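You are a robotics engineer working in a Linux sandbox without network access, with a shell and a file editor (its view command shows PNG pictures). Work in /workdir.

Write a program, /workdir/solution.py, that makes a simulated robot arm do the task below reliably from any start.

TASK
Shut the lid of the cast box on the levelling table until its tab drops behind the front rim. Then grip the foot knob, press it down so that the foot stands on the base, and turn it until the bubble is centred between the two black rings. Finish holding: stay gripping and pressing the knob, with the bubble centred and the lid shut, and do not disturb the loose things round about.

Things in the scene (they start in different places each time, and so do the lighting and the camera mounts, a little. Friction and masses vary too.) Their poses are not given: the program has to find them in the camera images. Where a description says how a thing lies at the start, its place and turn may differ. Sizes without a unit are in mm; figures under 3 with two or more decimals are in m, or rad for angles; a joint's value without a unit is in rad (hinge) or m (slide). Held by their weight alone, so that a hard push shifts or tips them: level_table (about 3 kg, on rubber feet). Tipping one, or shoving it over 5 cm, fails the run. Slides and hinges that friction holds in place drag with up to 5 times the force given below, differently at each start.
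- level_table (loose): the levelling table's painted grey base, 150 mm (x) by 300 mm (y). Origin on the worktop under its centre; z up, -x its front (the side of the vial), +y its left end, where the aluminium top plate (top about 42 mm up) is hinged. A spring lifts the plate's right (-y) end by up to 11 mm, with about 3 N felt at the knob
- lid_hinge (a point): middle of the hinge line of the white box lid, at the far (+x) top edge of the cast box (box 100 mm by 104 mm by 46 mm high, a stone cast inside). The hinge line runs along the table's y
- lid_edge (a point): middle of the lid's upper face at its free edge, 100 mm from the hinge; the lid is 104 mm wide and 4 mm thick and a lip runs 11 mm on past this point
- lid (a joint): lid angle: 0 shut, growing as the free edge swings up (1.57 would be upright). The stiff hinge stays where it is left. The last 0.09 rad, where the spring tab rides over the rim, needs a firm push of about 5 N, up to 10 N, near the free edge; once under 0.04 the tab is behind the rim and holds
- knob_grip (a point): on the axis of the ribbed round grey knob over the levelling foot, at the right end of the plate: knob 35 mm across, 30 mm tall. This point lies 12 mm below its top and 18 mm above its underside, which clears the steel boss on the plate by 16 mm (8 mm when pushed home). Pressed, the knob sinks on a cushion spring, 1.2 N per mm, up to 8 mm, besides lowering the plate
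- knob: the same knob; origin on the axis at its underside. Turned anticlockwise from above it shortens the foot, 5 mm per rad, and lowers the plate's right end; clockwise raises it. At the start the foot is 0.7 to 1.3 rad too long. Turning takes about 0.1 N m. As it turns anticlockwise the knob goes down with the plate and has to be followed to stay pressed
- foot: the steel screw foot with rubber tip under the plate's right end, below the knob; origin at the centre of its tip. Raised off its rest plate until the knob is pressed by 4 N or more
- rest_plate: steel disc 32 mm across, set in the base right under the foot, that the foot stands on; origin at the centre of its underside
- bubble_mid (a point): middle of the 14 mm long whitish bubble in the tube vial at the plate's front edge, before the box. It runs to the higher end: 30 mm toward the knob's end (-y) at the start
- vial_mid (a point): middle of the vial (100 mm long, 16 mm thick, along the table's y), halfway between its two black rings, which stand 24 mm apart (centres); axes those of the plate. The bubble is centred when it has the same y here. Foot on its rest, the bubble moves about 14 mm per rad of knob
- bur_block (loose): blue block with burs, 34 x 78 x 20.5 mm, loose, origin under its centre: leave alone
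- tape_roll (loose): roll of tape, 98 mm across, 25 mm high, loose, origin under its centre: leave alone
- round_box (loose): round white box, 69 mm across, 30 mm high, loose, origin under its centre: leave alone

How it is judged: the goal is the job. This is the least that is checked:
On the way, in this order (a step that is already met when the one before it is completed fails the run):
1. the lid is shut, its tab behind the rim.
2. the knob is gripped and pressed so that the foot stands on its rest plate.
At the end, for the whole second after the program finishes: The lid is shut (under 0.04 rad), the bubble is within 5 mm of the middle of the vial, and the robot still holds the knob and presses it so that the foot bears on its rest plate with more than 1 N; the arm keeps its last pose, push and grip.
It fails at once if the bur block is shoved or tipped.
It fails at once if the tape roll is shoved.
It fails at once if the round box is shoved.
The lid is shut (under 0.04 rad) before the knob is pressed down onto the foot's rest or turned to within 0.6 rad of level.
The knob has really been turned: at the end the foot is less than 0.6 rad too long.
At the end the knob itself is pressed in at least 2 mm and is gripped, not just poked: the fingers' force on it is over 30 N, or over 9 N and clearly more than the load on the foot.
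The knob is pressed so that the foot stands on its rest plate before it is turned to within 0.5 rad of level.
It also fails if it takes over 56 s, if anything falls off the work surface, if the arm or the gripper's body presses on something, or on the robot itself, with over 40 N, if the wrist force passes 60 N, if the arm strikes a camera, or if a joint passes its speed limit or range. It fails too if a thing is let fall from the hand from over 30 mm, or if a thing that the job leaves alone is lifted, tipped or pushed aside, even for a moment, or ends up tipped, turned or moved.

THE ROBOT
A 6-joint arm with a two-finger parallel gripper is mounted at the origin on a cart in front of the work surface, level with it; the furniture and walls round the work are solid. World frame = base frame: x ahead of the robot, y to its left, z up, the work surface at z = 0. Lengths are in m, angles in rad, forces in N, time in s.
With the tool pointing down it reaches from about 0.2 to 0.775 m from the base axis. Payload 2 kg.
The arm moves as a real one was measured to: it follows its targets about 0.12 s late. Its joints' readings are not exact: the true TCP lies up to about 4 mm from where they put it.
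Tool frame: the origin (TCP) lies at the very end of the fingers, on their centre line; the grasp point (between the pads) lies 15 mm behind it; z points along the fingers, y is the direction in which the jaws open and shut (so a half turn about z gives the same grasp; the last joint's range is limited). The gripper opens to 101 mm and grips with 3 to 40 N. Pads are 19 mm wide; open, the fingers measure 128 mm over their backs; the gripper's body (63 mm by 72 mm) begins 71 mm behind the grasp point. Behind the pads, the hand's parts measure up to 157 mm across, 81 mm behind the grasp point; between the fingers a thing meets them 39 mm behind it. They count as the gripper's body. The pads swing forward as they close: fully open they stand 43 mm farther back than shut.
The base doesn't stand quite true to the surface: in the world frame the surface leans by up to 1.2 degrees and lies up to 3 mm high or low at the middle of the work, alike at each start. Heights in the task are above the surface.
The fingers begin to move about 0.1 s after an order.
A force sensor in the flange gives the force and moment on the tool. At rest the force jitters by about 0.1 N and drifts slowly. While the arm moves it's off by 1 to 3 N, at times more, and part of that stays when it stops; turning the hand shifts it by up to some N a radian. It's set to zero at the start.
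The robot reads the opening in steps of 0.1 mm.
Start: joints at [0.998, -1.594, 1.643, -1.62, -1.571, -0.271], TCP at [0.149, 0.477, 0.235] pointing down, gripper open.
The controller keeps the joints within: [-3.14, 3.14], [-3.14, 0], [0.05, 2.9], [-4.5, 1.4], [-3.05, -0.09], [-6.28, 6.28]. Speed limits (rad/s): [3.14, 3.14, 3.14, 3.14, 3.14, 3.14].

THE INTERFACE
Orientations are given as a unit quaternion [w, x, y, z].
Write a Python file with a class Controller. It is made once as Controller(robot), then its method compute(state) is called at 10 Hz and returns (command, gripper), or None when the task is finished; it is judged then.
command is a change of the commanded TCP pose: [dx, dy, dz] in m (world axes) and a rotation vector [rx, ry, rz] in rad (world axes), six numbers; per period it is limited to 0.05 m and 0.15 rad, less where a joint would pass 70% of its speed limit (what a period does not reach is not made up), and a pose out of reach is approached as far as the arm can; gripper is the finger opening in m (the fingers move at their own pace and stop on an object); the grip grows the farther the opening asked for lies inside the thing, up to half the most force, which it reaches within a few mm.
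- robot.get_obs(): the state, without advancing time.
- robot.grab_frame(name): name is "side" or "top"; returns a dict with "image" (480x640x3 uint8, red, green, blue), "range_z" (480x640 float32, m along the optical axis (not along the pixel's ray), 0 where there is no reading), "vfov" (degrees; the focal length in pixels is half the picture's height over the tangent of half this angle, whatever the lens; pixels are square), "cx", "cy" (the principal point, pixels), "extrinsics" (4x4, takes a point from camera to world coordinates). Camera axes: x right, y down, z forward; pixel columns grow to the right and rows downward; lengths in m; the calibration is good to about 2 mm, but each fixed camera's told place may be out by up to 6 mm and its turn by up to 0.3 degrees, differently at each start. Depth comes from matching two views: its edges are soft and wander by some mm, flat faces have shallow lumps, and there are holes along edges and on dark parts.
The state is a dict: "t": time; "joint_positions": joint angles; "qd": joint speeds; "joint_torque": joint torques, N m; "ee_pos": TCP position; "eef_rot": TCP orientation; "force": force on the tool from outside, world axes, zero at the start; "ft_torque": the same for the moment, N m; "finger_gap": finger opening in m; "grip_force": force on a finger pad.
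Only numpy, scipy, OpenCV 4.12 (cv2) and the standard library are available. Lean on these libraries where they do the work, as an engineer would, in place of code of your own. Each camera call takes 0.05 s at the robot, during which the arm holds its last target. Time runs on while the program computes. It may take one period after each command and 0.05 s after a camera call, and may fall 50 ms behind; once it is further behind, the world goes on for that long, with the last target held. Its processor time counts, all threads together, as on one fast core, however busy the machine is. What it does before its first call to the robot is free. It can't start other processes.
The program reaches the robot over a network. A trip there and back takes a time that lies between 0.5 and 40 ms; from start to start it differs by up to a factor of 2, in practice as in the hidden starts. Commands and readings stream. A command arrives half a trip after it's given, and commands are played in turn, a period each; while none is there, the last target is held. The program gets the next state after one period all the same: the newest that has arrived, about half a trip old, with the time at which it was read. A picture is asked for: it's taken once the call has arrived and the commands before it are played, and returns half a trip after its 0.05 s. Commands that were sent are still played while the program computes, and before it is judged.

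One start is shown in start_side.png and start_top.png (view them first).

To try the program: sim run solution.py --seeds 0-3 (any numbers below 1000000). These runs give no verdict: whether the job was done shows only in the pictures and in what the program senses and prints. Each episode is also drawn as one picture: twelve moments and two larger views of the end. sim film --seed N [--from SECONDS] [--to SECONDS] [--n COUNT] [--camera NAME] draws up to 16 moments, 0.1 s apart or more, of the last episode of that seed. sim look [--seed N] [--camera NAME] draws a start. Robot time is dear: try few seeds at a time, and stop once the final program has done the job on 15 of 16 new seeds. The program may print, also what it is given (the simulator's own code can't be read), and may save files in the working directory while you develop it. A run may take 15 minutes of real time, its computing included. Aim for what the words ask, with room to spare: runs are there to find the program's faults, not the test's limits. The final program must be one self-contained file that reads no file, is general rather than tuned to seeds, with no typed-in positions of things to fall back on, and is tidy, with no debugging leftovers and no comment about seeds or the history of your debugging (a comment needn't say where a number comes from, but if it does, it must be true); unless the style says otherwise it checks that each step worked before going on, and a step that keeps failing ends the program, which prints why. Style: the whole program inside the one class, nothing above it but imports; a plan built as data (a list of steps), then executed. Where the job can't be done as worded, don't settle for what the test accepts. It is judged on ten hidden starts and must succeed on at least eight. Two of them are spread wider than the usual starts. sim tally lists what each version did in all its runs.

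View /workdir/start_side.png

View /workdir/start_top.png

```bash
cd /workdir; ls -la; sim --help; which python python3; python3 -c "import numpy, scipy, cv2; print(cv2.__version__)"; nproc
```

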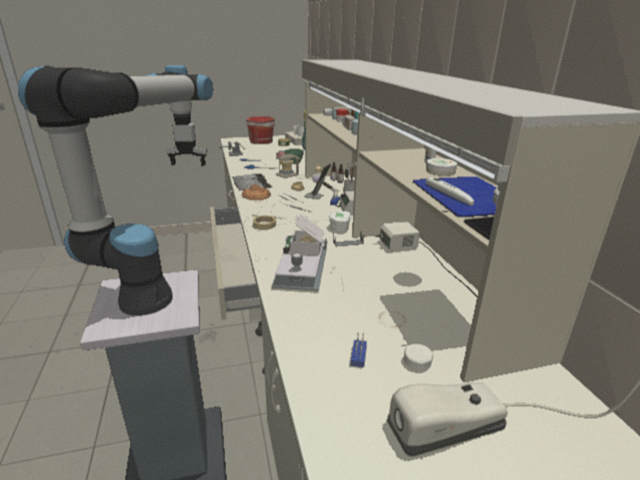

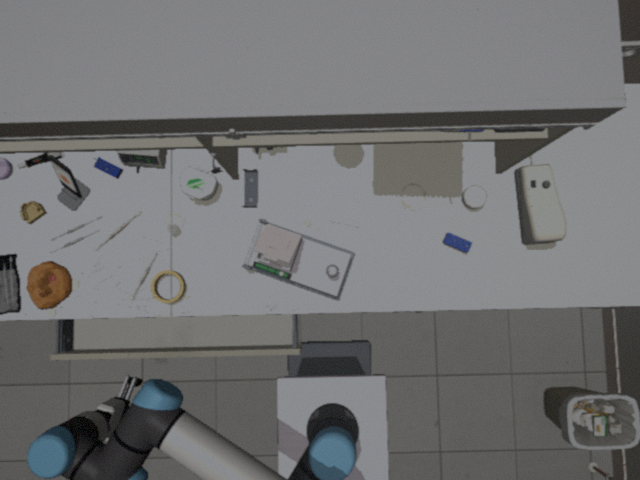

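```text
total 928
drwxr-xr-x  3 agent agent   4096 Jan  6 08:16 .
drwxr-xr-x 23 root  root    4096 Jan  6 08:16 ..
drwxr-xr-x  2 agent agent   4096 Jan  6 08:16 pics
-rw-r--r--  1 agent agent 484204 Jan  1  1970 start_side.png
-rw-r--r--  1 agent agent 447214 Jan  1  1970 start_top.png
usage: sim [-h] {run,look,film,tally} ...

positional arguments:
  {run,look,film,tally}

options:
  -h, --help            show this help message and exit
/bin/python
/bin/python3
4.12.0
4
```

```bash
cd /workdir; sim run --help; sim look --help; sim film --help; mkdir -p data; cat > cap.py <<'E'
import numpy as np, pickle, time
class Controller:
    def __init__(s, robot):
        s.r=robot
    def compute(s, st):
        fr={n:[s.r.grab_frame(n) for _ in range(4)] for n in ('top','side')}
        pickle.dump((fr,st),open('/workdir/data/cap_%d.pkl'%int(time.time()*1000),'wb'))
        print(st)
        for n in fr: print(n,{k:v for k,v in fr[n][0].items() if k not in('image','range_z')})
        return None
E
sim run cap.py --seeds 0-5; ls data pics
```

```text
usage: sim run [-h] [--seeds SEEDS] [--film] program

positional arguments:
  program

options:
  -h, --help     show this help message and exit
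  --seeds SEEDS
  --film
usage: sim look [-h] [--seed SEED] [--camera CAMERA]

options:
  -h, --help       show this help message and exit
  --seed SEED
  --camera CAMERA
usage: sim film [-h] [--seed SEED] [--from START] [--to STOP] [--n N]
                [--camera CAMERA]

options:
  -h, --help       show this help message and exit
  --seed SEED
  --from START
  --to STOP
  --n N
  --camera CAMERA
seed 0: ran (1.92 s)
  peaks (forces smoothed over 0.04 s; joint_speed as a share of its limit): {'wrist_N': 0.02, 'joint_speed': 0.0}
  printed:
    {'t': 0.0, 'joint_positions': array([ 0.997692, -1.5939  ,  1.643424, -1.6203  , -1.5708  , -0.271332]), 'qd': array([ 0.00092738, -0.00050169, -0.00239155, -0.00073274, -0.00164331,
           -0.00017107]), 'joint_torque': array([-2.77864667e-02, -2.17109998e+01, -2.24874293e+01, -2.39158208e+00,
           -2.04064498e-02,  3.69869525e-03]), 'ee_pos': array([0.14860673, 0.47739001, 0.23498207]), 'eef_rot': array([ 5.32733709e-06,  8.05361071e-01,  5.92784569e-01, -8.84800747e-06]), 'force': array([0., 0., 0.]), 'ft_torque': array([-2.98052229e-05, -4.19369008e-04,  2.53680674e-04]), 'grip_force': 0.0, 'finger_gap': 0.1008}
    top {'vfov': 52.82644186643271, 'cx': 320.8855441221448, 'cy': 243.3996172546916, 'extrinsics': array([[ 0.00267101, -0.99725254,  0.07402866,  0.45706341],
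           [-0.99994276, -0.00189652,  0.01053031,  0.00389627],
           [-0.01036098, -0.07405255, -0.99720052,  1.4380335 ],
           [ 0.        ,  0.        ,  0.        ,  1.        ]])}
    side {'vfov': 58.830610937517726, 'cx': 318.42334274293563, 'cy': 242.95887096688173, 'extrinsics': array([[ 0.95898273, -0.14380629,  0.24427826,  0.2169217 ],
           [-0.28221031, -0.40338044,  0.87042608, -1.14781217],
           [-0.02663567, -0.90366143, -0.42741849,  0.68771824],
           [ 0.        ,  0.        ,  0.        ,  1.        ]])}
seed 1: ran (1.87 s)
  peaks (forces smoothed over 0.04 s; joint_speed as a share of its limit): {'wrist_N': 0.02, 'joint_speed': 0.0}
  printed:
    {'t': 0.0, 'joint_positions': array([ 0.997704, -1.593888,  1.6434  , -1.620312, -1.5708  , -0.271296]), 'qd': array([-5.58498689e-04,  5.45751473e-04, -2.07464220e-03,  7.21069320e-05,
            2.49142156e-03,  1.70376912e-03]), 'joint_torque': array([-2.58104709e-02, -2.17229486e+01, -2.24829194e+01, -2.39022886e+00,
           -1.03372148e-02,  8.53934461e-03]), 'ee_pos': array([0.14860824, 0.477403  , 0.23498929]), 'eef_rot': array([1.06429704e-06, 8.05368185e-01, 5.92774904e-01, 2.36928041e-06]), 'force': array([0., 0., 0.]), 'ft_torque': array([0.00486073, 0.0032403 , 0.00183157]), 'grip_force': 0.0, 'finger_gap': 0.1008}
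    top {'vfov': 52.82644186643271, 'cx': 320.8855441221448, 'cy': 243.3996172546916, 'extrinsics': array([[-0.01929723, -0.99858961,  0.04946115,  0.4568299 ],
           [-0.99979349,  0.0195885 ,  0.00541087, -0.00673992],
           [-0.00637211, -0.04934652, -0.99876139,  1.43342265],
           [ 0.        ,  0.        ,  0.        ,  1.        ]])}
    side {'vfov': 58.830610937517726, 'cx': 318.42334274293563, 'cy': 242.95887096688173, 'extrinsics': array([[ 0.96341876, -0.13539788,  0.23128273,  0.23455373],
           [-0.26757872, -0.43756756,  0.85844991, -1.14309831],
           [-0.01503047, -0.88893309, -0.45779039,  0.71094115],
           [ 0.        ,  0.        ,  0.        ,  1.        ]])}
seed 2: ran (1.92 s)
  peaks (forces smoothed over 0.04 s; joint_speed as a share of its limit): {'wrist_N': 0.02, 'joint_speed': 0.0}
  printed:
    {'t': 0.0, 'joint_positions': array([ 0.997716, -1.593888,  1.643412, -1.6203  , -1.570812, -0.271284]), 'qd': array([-0.00082645, -0.00079579,  0.0011266 ,  0.00093679,  0.00145028,
           -0.00175102]), 'joint_torque': array([-2.77537323e-02, -2.17309807e+01, -2.24877854e+01, -2.39176373e+00,
           -1.95796305e-02, -6.50992639e-03]), 'ee_pos': array([0.1486014 , 0.47739569, 0.23498219]), 'eef_rot': array([ 1.09362100e-05,  8.05368184e-01,  5.92774904e-01, -6.71612217e-06]), 'force': array([0., 0., 0.]), 'ft_torque': array([-7.46176477e-05,  7.06157186e-04,  5.32508510e-04]), 'grip_force': 0.0, 'finger_gap': 0.1008}
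    top {'vfov': 52.82644186643271, 'cx': 320.8855441221448, 'cy': 243.3996172546916, 'extrinsics': array([[-0.02941652, -0.99701927,  0.07132487,  0.4431636 ],
           [-0.99942363,  0.03054686,  0.01480878, -0.01460953],
           [-0.01694339, -0.07084814, -0.9973432 ,  1.46222887],
           [ 0.        ,  0.        ,  0.        ,  1.        ]])}
    side {'vfov': 58.830610937517726, 'cx': 318.42334274293563, 'cy': 242.95887096688173, 'extrinsics': array([[ 0.96258741, -0.13277562,  0.23621202,  0.2396222 ],
           [-0.27014804, -0.40233058,  0.87472861, -1.14809175],
           [-0.02110732, -0.90581496, -0.42314743,  0.70595725],
           [ 0.        ,  0.        ,  0.        ,  1.        ]])}
seed 3: ran (1.84 s)
  peaks (forces smoothed over 0.04 s; joint_speed as a share of its limit): {'wrist_N': 0.02, 'joint_speed': 0.0}
  printed:
    {'t': 0.0, 'joint_positions': array([ 0.997704, -1.5939  ,  1.6434  , -1.6203  , -1.570776, -0.271296]), 'qd': array([-1.18030774e-03,  1.24055719e-03, -4.64080017e-06,  1.36451143e-03,
           -2.76162971e-04, -1.24642780e-03]), 'joint_torque': array([-3.53802721e-02, -2.17444755e+01, -2.24898382e+01, -2.38154083e+00,
           -1.52797195e-02, -1.25288866e-03]), 'ee_pos': array([0.14859887, 0.47740325, 0.23499387]), 'eef_rot': array([-1.01528630e-05,  8.05368185e-01,  5.92774904e-01, -1.89397199e-06]), 'force': array([0., 0., 0.]), 'ft_torque': array([-0.00382658,  0.00059935,  0.0029171 ]), 'grip_force': 0.0, 'finger_gap': 0.1008}
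    top {'vfov': 52.82644186643271, 'cx': 320.8855441221448, 'cy': 243.3996172546916, 'extrinsics': array([[-0.01252679, -0.99828224,  0.05723329,  0.45840298],
           [-0.99980564,  0.01337624,  0.01448304, -0.01497461],
           [-0.01522372, -0.05704074, -0.99825577,  1.45710838],
           [ 0.        ,  0.        ,  0.        ,  1.        ]])}
    side {'vfov': 58.830610937517726, 'cx': 318.42334274293563, 'cy': 242.95887096688173, 'extrinsics': array([[ 0.96363918, -0.09838842,  0.24843361,  0.21656776],
           [-0.26632908, -0.42895803,  0.8631708 , -1.15050908],
           [ 0.02164158, -0.89795029, -0.43956446,  0.70267398],
           [ 0.        ,  0.        ,  0.        ,  1.        ]])}
seed 4: ran (1.85 s)
  peaks (forces smoothed over 0.04 s; joint_speed as a share of its limit): {'wrist_N': 0.02, 'joint_speed': 0.0}
  printed:
    {'t': 0.0, 'joint_positions': array([ 0.997704, -1.593888,  1.643412, -1.620288, -1.570788, -0.271296]), 'qd': array([-0.00038193,  0.00067579, -0.00085096, -0.00079758, -0.00084342,
            0.00034005]), 'joint_torque': array([-2.93428526e-02, -2.17380508e+01, -2.24898791e+01, -2.38815021e+00,
           -2.77287123e-02, -4.93251466e-03]), 'ee_pos': array([0.14859824, 0.47739488, 0.23498099]), 'eef_rot': array([ 1.85059563e-06,  8.05368185e-01,  5.92774904e-01, -1.65880858e-05]), 'force': array([0., 0., 0.]), 'ft_torque': array([ 0.00067881, -0.00126959,  0.00594107]), 'grip_force': 0.0, 'finger_gap': 0.1008}
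    top {'vfov': 52.82644186643271, 'cx': 320.8855441221448, 'cy': 243.3996172546916, 'extrinsics': array([[-0.03290151, -0.99655767,  0.07609399,  0.45901265],
           [-0.99944144,  0.03325152,  0.00333703, -0.00849233],
           [-0.00585578, -0.0759417 , -0.99709506,  1.42999449],
           [ 0.        ,  0.        ,  0.        ,  1.        ]])}
    side {'vfov': 58.830610937517726, 'cx': 318.42334274293563, 'cy': 242.95887096688173, 'extrinsics': array([[ 0.96206   , -0.10713946,  0.25092167,  0.22357211],
           [-0.27247103, -0.42495859,  0.86323214, -1.14183487],
           [ 0.01414509, -0.89885   , -0.43802807,  0.71154192],
           [ 0.        ,  0.        ,  0.        ,  1.        ]])}
seed 5: ran (1.9 s)
  peaks (forces smoothed over 0.04 s; joint_speed as a share of its limit): {'wrist_N': 0.02, 'joint_speed': 0.0}
  printed:
    {'t': 0.0, 'joint_positions': array([ 0.997704, -1.593912,  1.6434  , -1.620324, -1.570788, -0.27132 ]), 'qd': array([ 0.00043677,  0.00243467, -0.00128734, -0.00175626,  0.00081054,
           -0.00020485]), 'joint_torque': array([-2.84415327e-02, -2.17547514e+01, -2.24990059e+01, -2.38395036e+00,
           -3.01743582e-02,  4.29610062e-03]), 'ee_pos': array([0.14860611, 0.47740708, 0.23500205]), 'eef_rot': array([-1.09389568e-05,  8.05361071e-01,  5.92784569e-01,  1.70635255e-05]), 'force': array([0., 0., 0.]), 'ft_torque': array([-0.00571763, -0.00201095, -0.00048779]), 'grip_force': 0.0, 'finger_gap': 0.1008}
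    top {'vfov': 52.82644186643271, 'cx': 320.8855441221448, 'cy': 243.3996172546916, 'extrinsics': array([[-0.01986185, -0.99642491,  0.0821152 ,  0.43349612],
           [-0.99975585,  0.02058923,  0.00802065, -0.00866718],
           [-0.00968266, -0.08193585, -0.99659057,  1.46005748],
           [ 0.        ,  0.        ,  0.        ,  1.        ]])}
    side {'vfov': 58.830610937517726, 'cx': 318.42334274293563, 'cy': 242.95887096688173, 'extrinsics': array([[ 0.96796822, -0.1275026 ,  0.21628827,  0.24547916],
           [-0.24996524, -0.40857148,  0.87783069, -1.1531225 ],
           [-0.02355648, -0.90377676, -0.42735542,  0.69667698],
           [ 0.        ,  0.        ,  0.        ,  1.        ]])}
6 run
data:
cap_1799223568182.pkl
cap_1799223568537.pkl
cap_1799223568792.pkl
cap_1799223568909.pkl
cap_1799223576384.pkl
cap_1799223576543.pkl

pics:
```

```bash
cd /workdir; cat > v.py <<'E'
import numpy as np, pickle, glob, cv2
def load():
    return [pickle.load(open(f,'rb'))[0] for f in sorted(glob.glob('data/cap_*.pkl'))]
def cloud(fr,z=None):
    z=fr['range_z'] if z is None else z
    f=240/np.tan(np.radians(fr['vfov'])/2)
    u,v=np.meshgrid(np.arange(640),np.arange(480))
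    P=np.stack([(u-fr['cx'])/f*z,(v-fr['cy'])/f*z,z],-1)
    T=fr['extrinsics']
    return P@T[:3,:3].T+T[:3,3]
if __name__=='__main__':
    D=load()
    cv2.imwrite('a.png',np.vstack([np.hstack([d['top'][0]['image'][:,:,::-1] for d in D[i:i+3]]) for i in (0,3)]))
    rows=[]
    for d in D:
        fr=d['top'][0]; P=cloud(fr)
        h=cv2.applyColorMap(np.clip((P[...,2]+.02)/.16*255,0,255).astype('u1'),cv2.COLORMAP_TURBO); h[fr['range_z']==0]=0
        s=np.s_[180:320,220:420]
        rows.append(np.vstack([cv2.resize(x[s],None,fx=3,fy=3,interpolation=cv2.INTER_NEAREST) for x in (fr['image'][:,:,::-1],h)]))
    cv2.imwrite('b.png',np.vstack([np.hstack(rows[:3]),np.hstack(rows[3:])]))
E
python v.py
```

View /workdir/a.png

View /workdir/b.png

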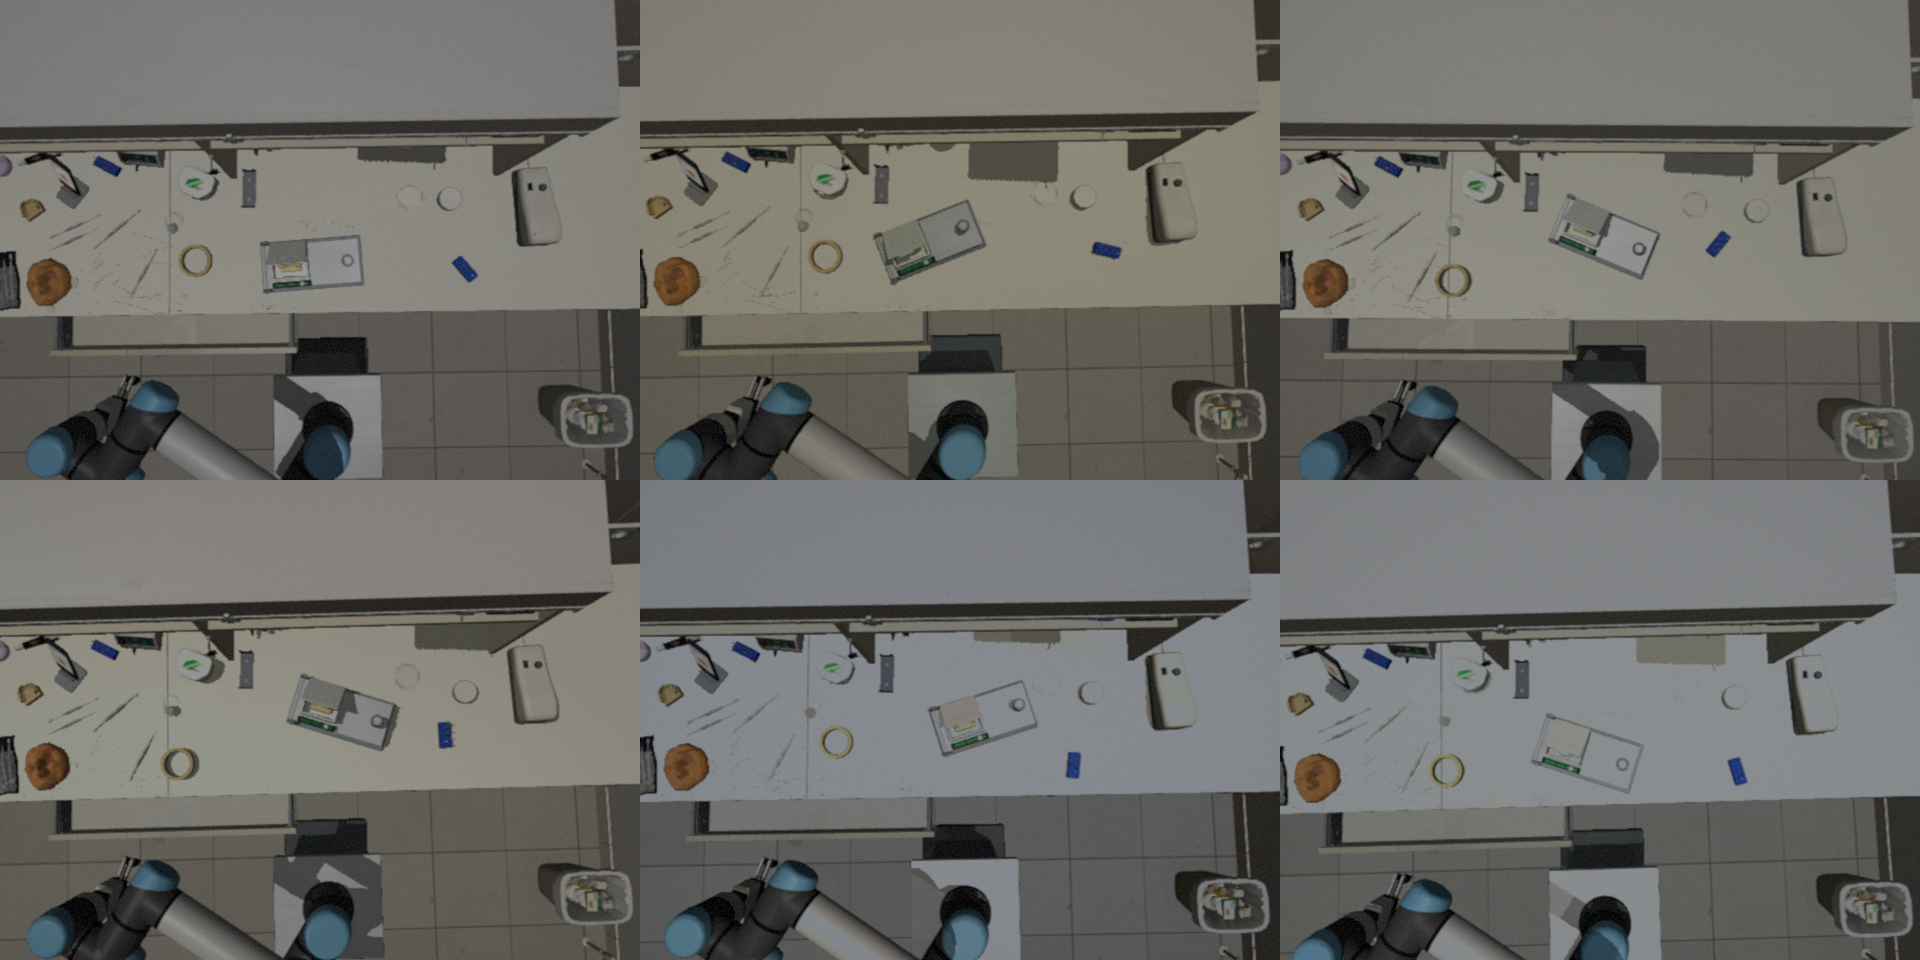

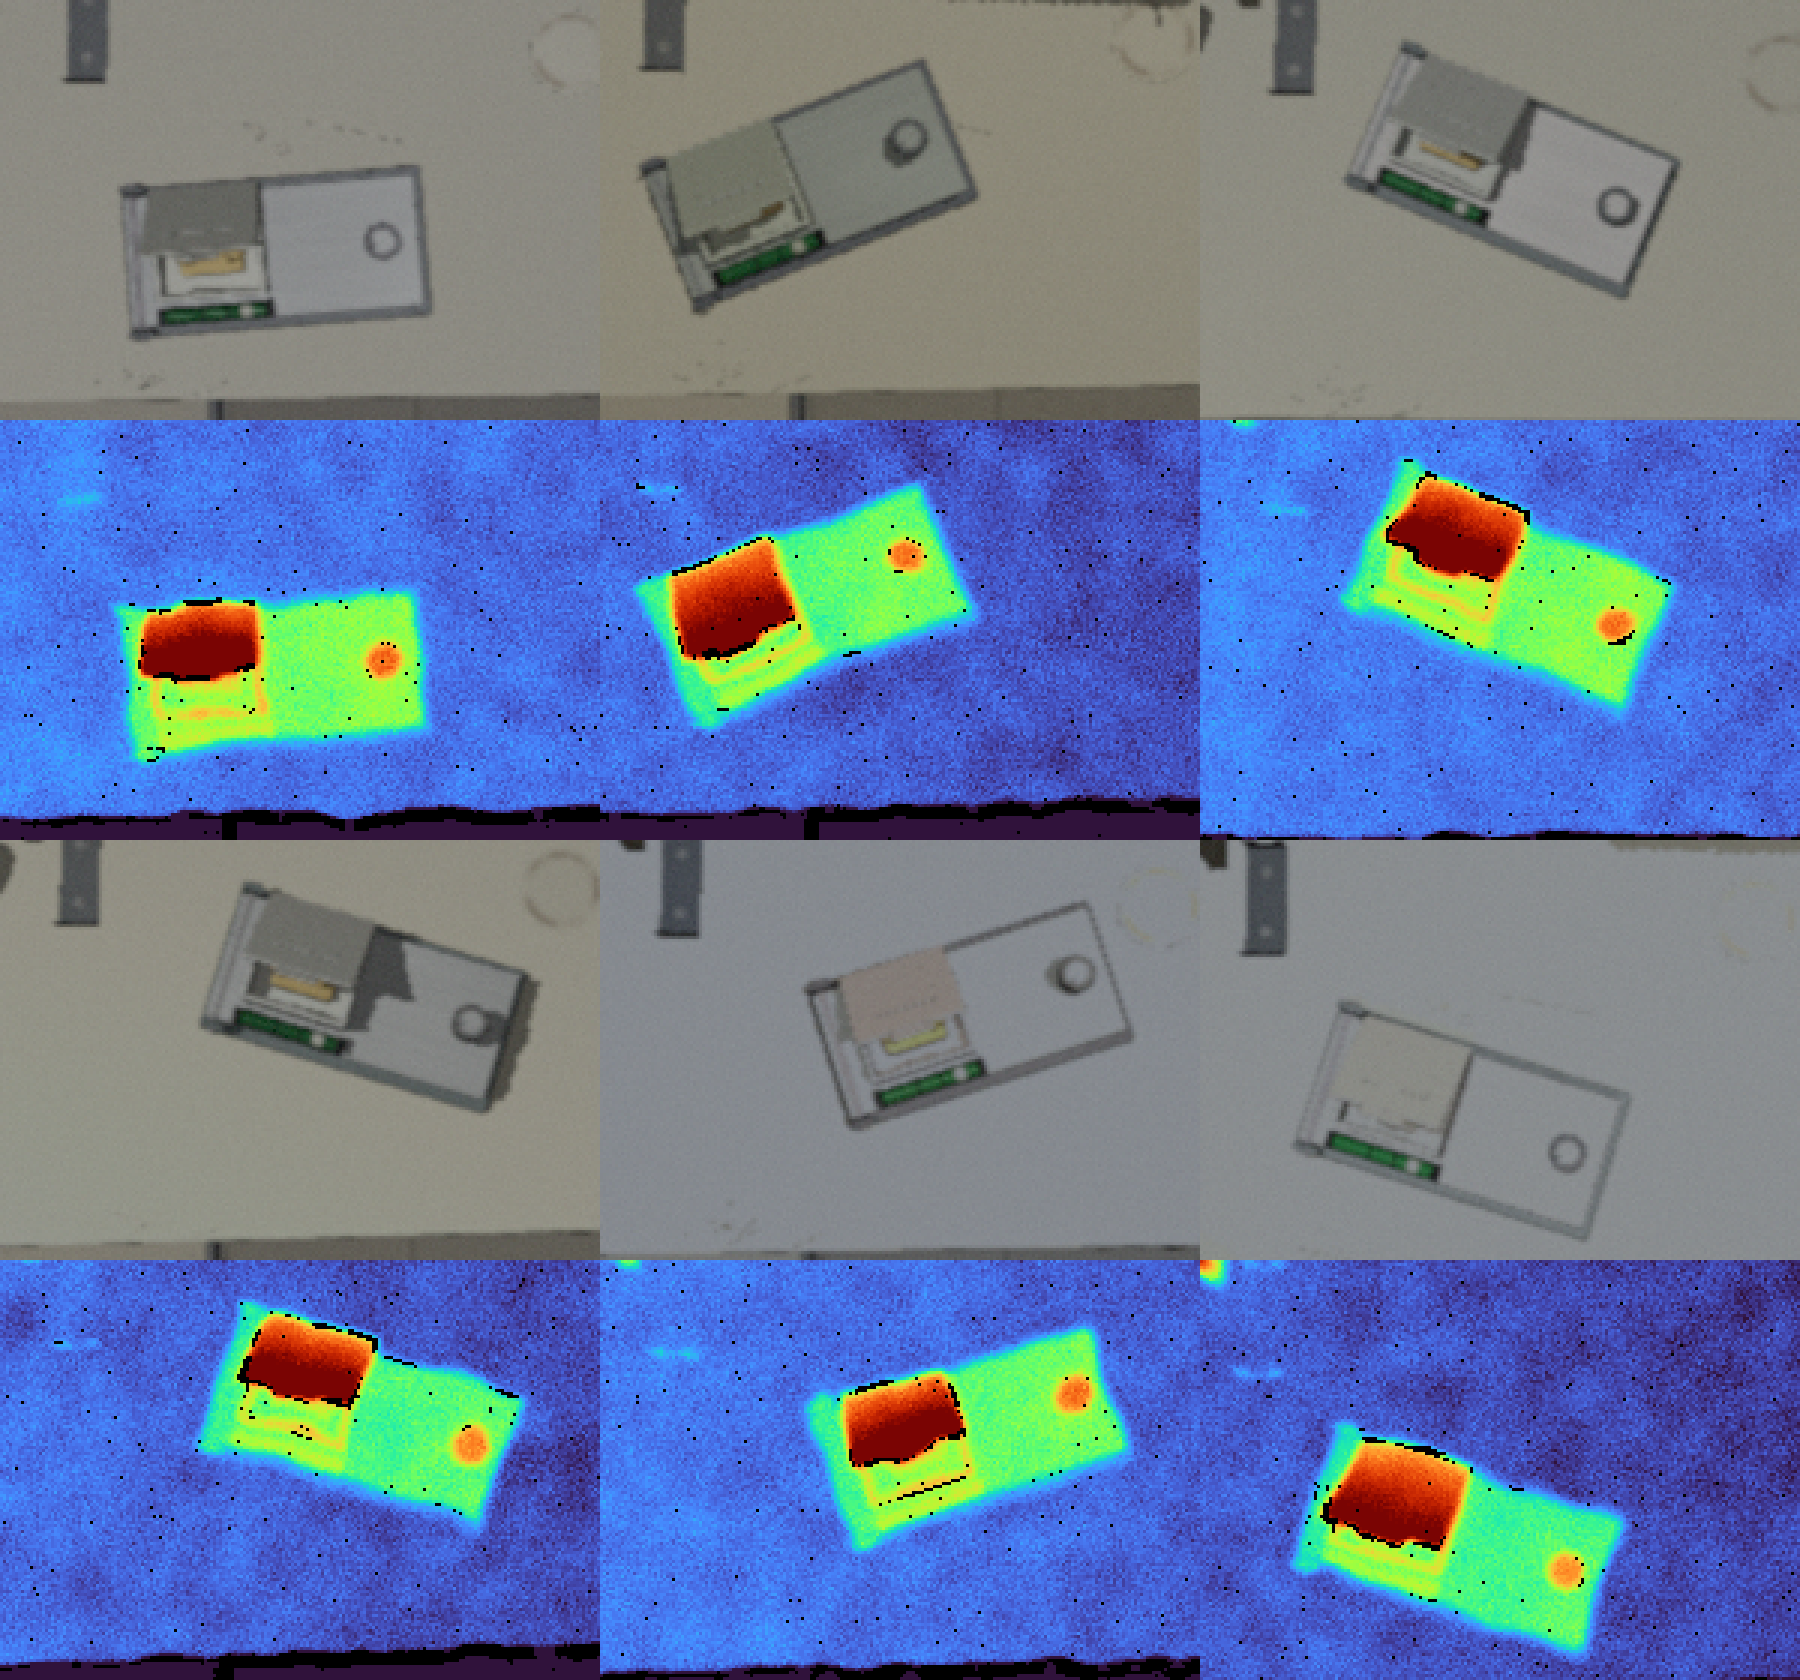

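```bash
cd /workdir; cat > v2.py <<'E'
from v import *
D=load()
rows=[]
for d in D:
    im=np.mean([f['image'] for f in d['side']],0).astype('u1')
    rows.append(cv2.resize(im[195:305,250:360,::-1],None,fx=5.5,fy=5.5,interpolation=cv2.INTER_CUBIC))
cv2.imwrite('a.png',np.vstack([np.hstack(rows[:3]),np.hstack(rows[3:])]))
rows=[]
for d in D:
    im=np.mean([f['image'] for f in d['top']],0)
    g=im[...,1]-.5*(im[...,0]+im[...,2]); g[:210]=0; g[:,:230]=0;g[320:]=0
    v,u=np.argwhere(g>20).mean(0).astype(int)
    rows.append(cv2.resize(np.clip(im[v-55:v+25,u-35:u+95,::-1]*1.6,0,255).astype('u1'),None,fx=7,fy=7,interpolation=cv2.INTER_CUBIC))
cv2.imwrite('b.png',np.vstack([np.hstack(rows[i:i+2]) for i in (0,2,4)]))
z=np.array([f['range_z'][200:230,330:400] for f in D[0]['top']]); z[z==0]=np.nan
print(np.nanmean(np.nanstd(z,0,ddof=1)))
i=np.array([f['image'][200:230,330:400] for f in D[0]['top']]); print(i.std(0,ddof=1).mean())
E
python v2.py
```

View /workdir/a.png

View /workdir/b.png

```text
0.0030917968
1.4364882458697426
```

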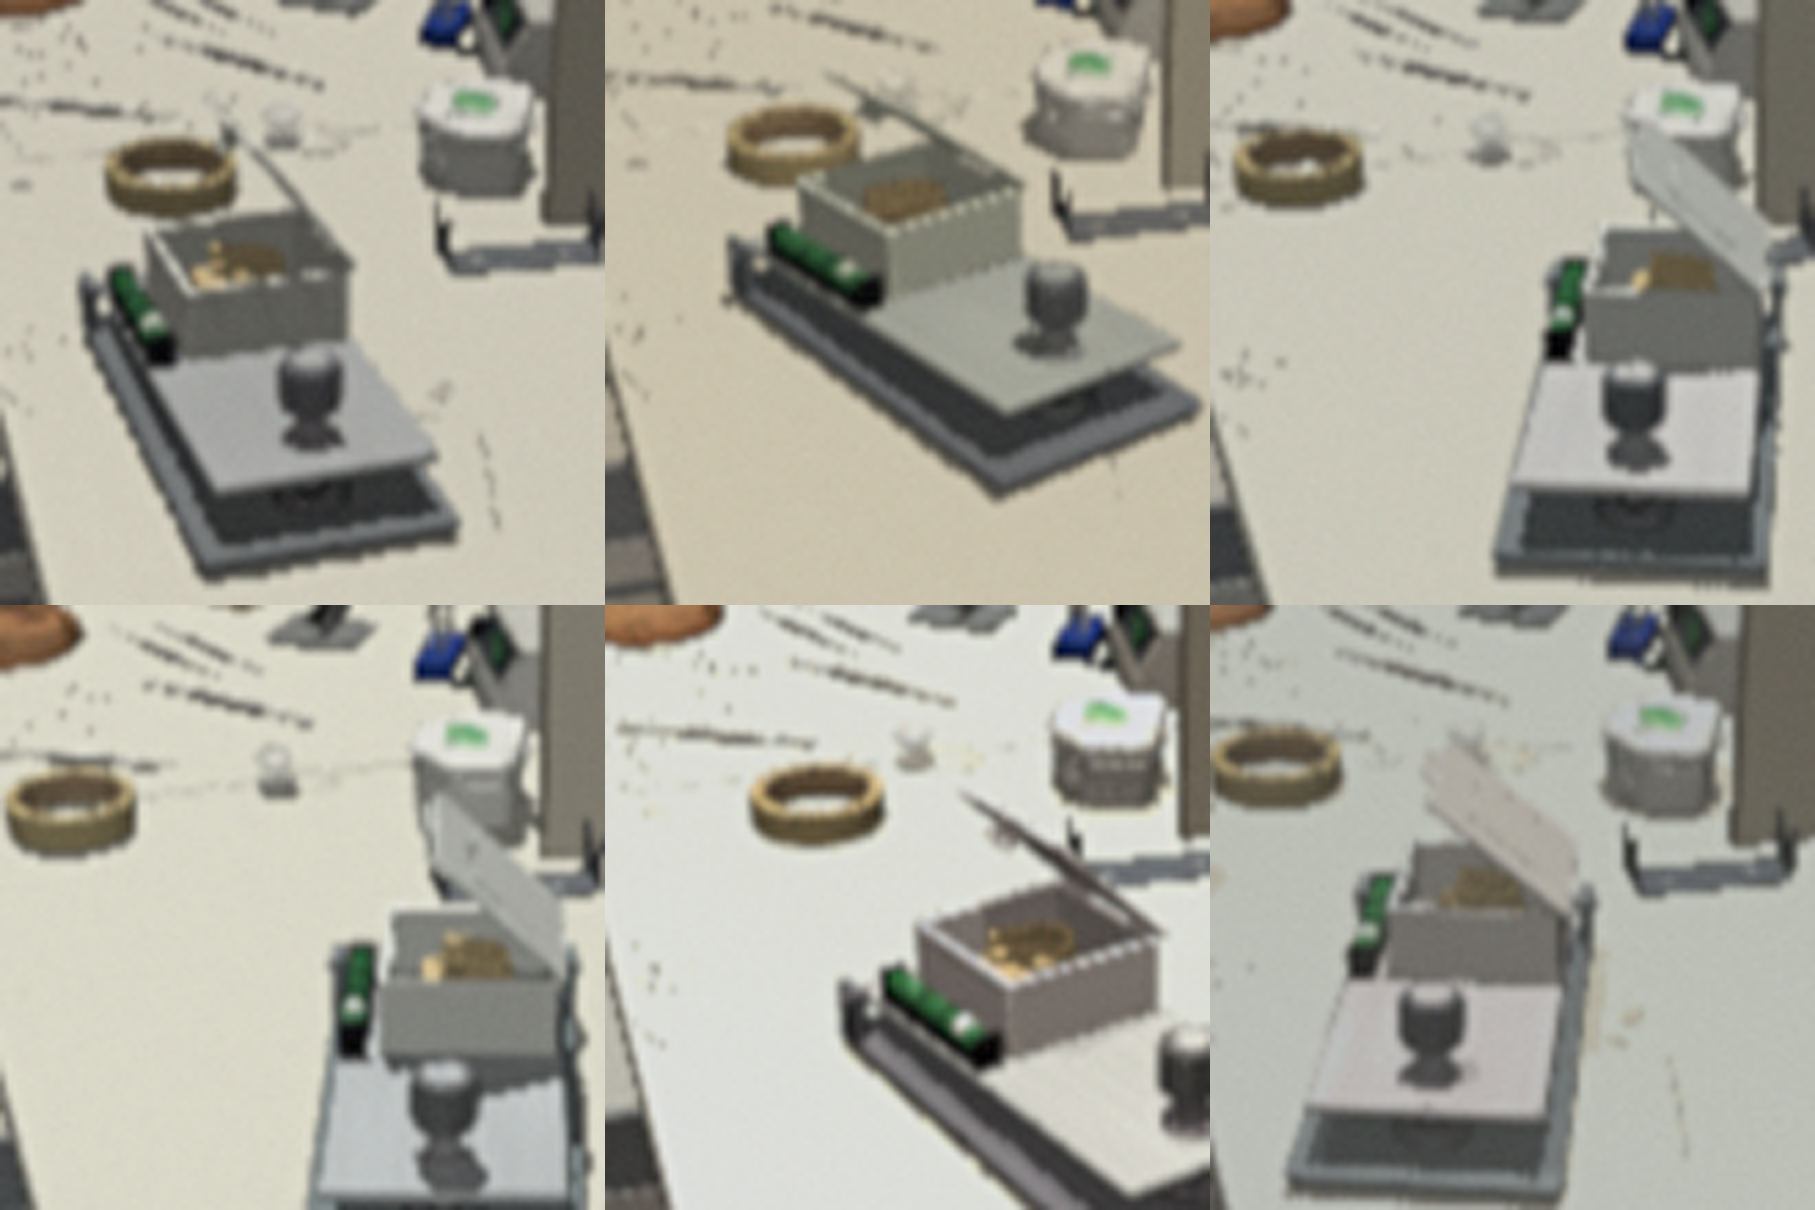

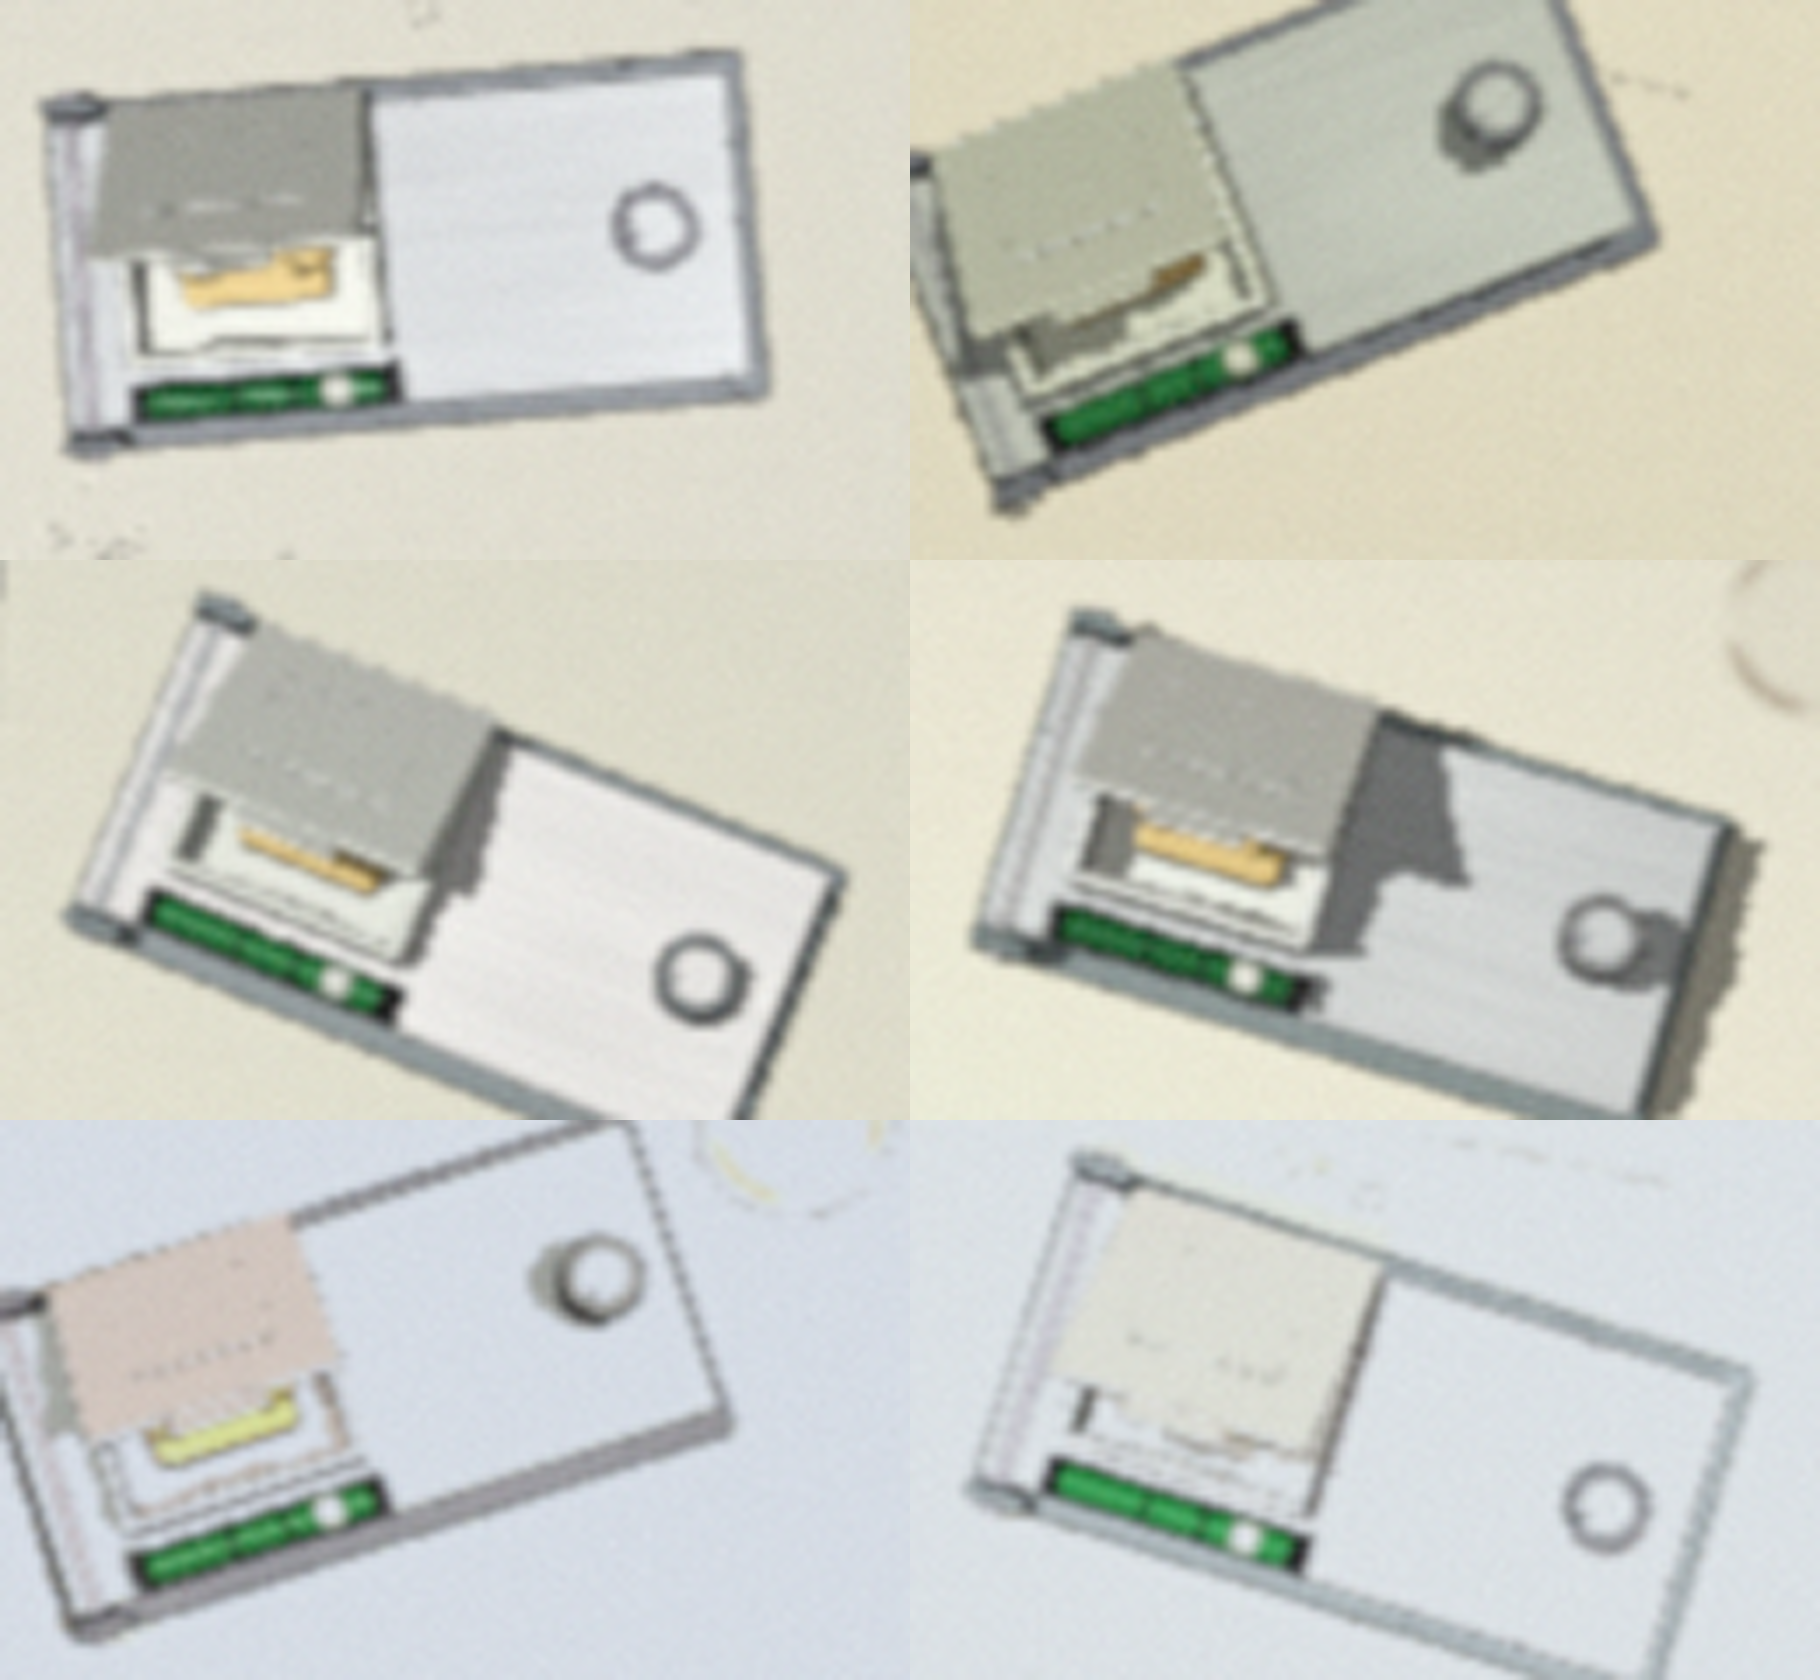

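```bash
cd /workdir; cat > v3.py <<'E'
from v import *
from scipy import ndimage as ndi
import warnings; warnings.simplefilter('ignore')
def avg(frs):
    z=np.array([f['range_z'] for f in frs]); n=(z>0).sum(0)
    return np.mean([f['image'] for f in frs],0), z.sum(0)/np.maximum(n,1)
def plane(P,tol):
    A=np.c_[P[:,:2],np.ones(len(P))]; k=np.abs(P[:,2]-np.median(P[:,2]))<.02
    for i in range(5):
        c=np.linalg.lstsq(A[k],P[k,2],rcond=None)[0]; k=np.abs(A@c-P[:,2])<tol
    return c
D=load(); outs=[]
for d in D:
    im,z=avg(d['top']); fr=d['top'][0]; P=cloud(fr,z)
    m=(P[...,0]>.35)&(P[...,0]<.75)&(abs(P[...,1])<.45)&(abs(P[...,2])<.03)&(z>0)
    c=plane(P[m],.006); H=P[...,2]-P[...,0]*c[0]-P[...,1]*c[1]-c[2]
    lab,n=ndi.label((H>.022)&(H<.25)&(z>0)&(P[...,0]>.3)&(P[...,0]<.75)&(abs(P[...,1])<.4))
    t=lab==np.argmax(np.bincount(lab[lab>0]))
    g=(im[...,1]-np.maximum(im[...,0],im[...,2]))/(im[...,1]+10)
    gm=(g>.2)&ndi.binary_dilation(t,iterations=3)
    V=P[gm]; r=cv2.minAreaRect(P[t][:,:2].astype('f4'))
    vc=V.mean(0); ey=np.linalg.svd(V[:,:2]-vc[:2])[2][0]; ey*=np.sign(ey[1]); ex=np.array([ey[1],-ey[0]])
    o=np.array(r[0]); X=(P[...,:2]-o)@ex; Y=(P[...,:2]-o)@ey
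    k=t&(Y<-.05)&(H>.085)
    pl=t&(Y<-.01)&(Y>-.07)&(abs(X)<.045)
    lid=t&(abs(Y-.07)<.035)&(H>.11)&(X>.0)&(X<.055)
    cl=np.polyfit(X[lid],H[lid],1)
    print('plane',c.round(4),'rect',np.round(r[0],3),np.round(r[1],3),'yaw',np.degrees(np.arctan2(ex[1],ex[0])).round(1))
    print('  vial',X[gm].mean().round(4),Y[gm].min().round(4),Y[gm].max().round(4),H[gm].mean().round(4),'knob',X[k].mean().round(4),Y[k].mean().round(4),np.percentile(H[k],70).round(4),'plate',H[pl].mean().round(4),'lid',np.arctan(-cl[0]).round(2),'x@.095',((.095-cl[1])/cl[0]).round(4))
    # side-view scatter
    img=np.zeros((500,1500,3),'u1')
    ims,zs=avg(d['side']); Ps=cloud(d['side'][0],zs); Hs=Ps[...,2]-Ps[...,0]*c[0]-Ps[...,1]*c[1]-c[2]; Xs=(Ps[...,:2]-o)@ex; Ys=(Ps[...,:2]-o)@ey
    for x,y,h,col in((X,Y,H,(255,255,255)),(Xs,Ys,Hs,(0,160,255))):
        s=(abs(x)<.099)&(abs(y)<.17)&(h<.199)&(h>0)
        s2=s&(abs(y-.07)<.04)
        img[(499-h[s2]*2500).astype(int),(250+x[s2]*2500).astype(int)]=col
        img[(499-h[s]*2500).astype(int),(1000-y[s]*2500).astype(int)]=col
    outs.append(img)
    s=(P[...,2]>.3)&(P[...,0]>.45)&(abs(P[...,1])<.3)&(z>0); 
    for lo in np.arange(.1,.9,.1):
        s=(Ps[...,2]>lo+.05)&(Ps[...,2]<lo+.15)&(Ps[...,0]>.45)&(abs(Ps[...,1])<.35)&(zs>0)
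        if s.sum()>20 and len(outs)==1: print('   z',lo+.05,np.percentile(Ps[s][:,0],1))
cv2.imwrite('a.png',np.vstack(outs[:4]))
E
python v3.py
```

View /workdir/a.png

```text
plane [-0.0038  0.0084  0.0047] rect [0.483 0.037] [0.155 0.295] yaw 4.0
  vial -0.0568 0.0102 0.1055 0.0605 knob -0.0027 -0.1062 0.1017 plate 0.0494 lid 0.83 x@.095 0.0694
   z 0.15000000000000002 0.7533924370392523
   z 0.25 0.7494756437196763
   z 0.35000000000000003 0.7518761860495708
   z 0.45 0.7235313460937545
   z 0.55 0.7252424813891911
   z 0.65 1.0179587108350396
   z 0.7500000000000001 1.0183413017715237
plane [-0.0044  0.0151 -0.0013] rect [0.542 0.097] [0.159 0.297] yaw 20.4
  vial -0.0618 0.008 0.1106 0.0593 knob -0.0033 -0.1043 0.1038 plate 0.0512 lid 0.64 x@.095 0.0644
plane [-0.0031  0.0122  0.0041] rect [0.584 0.012] [0.296 0.158] yaw -22.4
  vial -0.0558 0.0083 0.1067 0.0597 knob 0.0002 -0.104 0.1017 plate 0.0499 lid 0.7 x@.095 0.0689
plane [-0.0007  0.0135 -0.0032] rect [ 0.585 -0.054] [0.302 0.159] yaw -18.7
  vial -0.0629 0.0084 0.108 0.062 knob -0.0091 -0.1074 0.1033 plate 0.0497 lid 0.72 x@.095 0.0663
plane [-0.0019  0.0124  0.0018] rect [ 0.574 -0.062] [0.157 0.295] yaw 17.1
  vial -0.0613 0.0108 0.1105 0.061 knob -0.0066 -0.1005 0.1022 plate 0.0488 lid 0.83 x@.095 0.0562
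plane [-0.006   0.0124 -0.0033] rect [0.485 0.042] [0.297 0.152] yaw -19.4
  vial -0.0578 0.0066 0.1086 0.0616 knob -0.002 -0.1061 0.1012 plate 0.0484 lid 0.64 x@.095 0.0679
```

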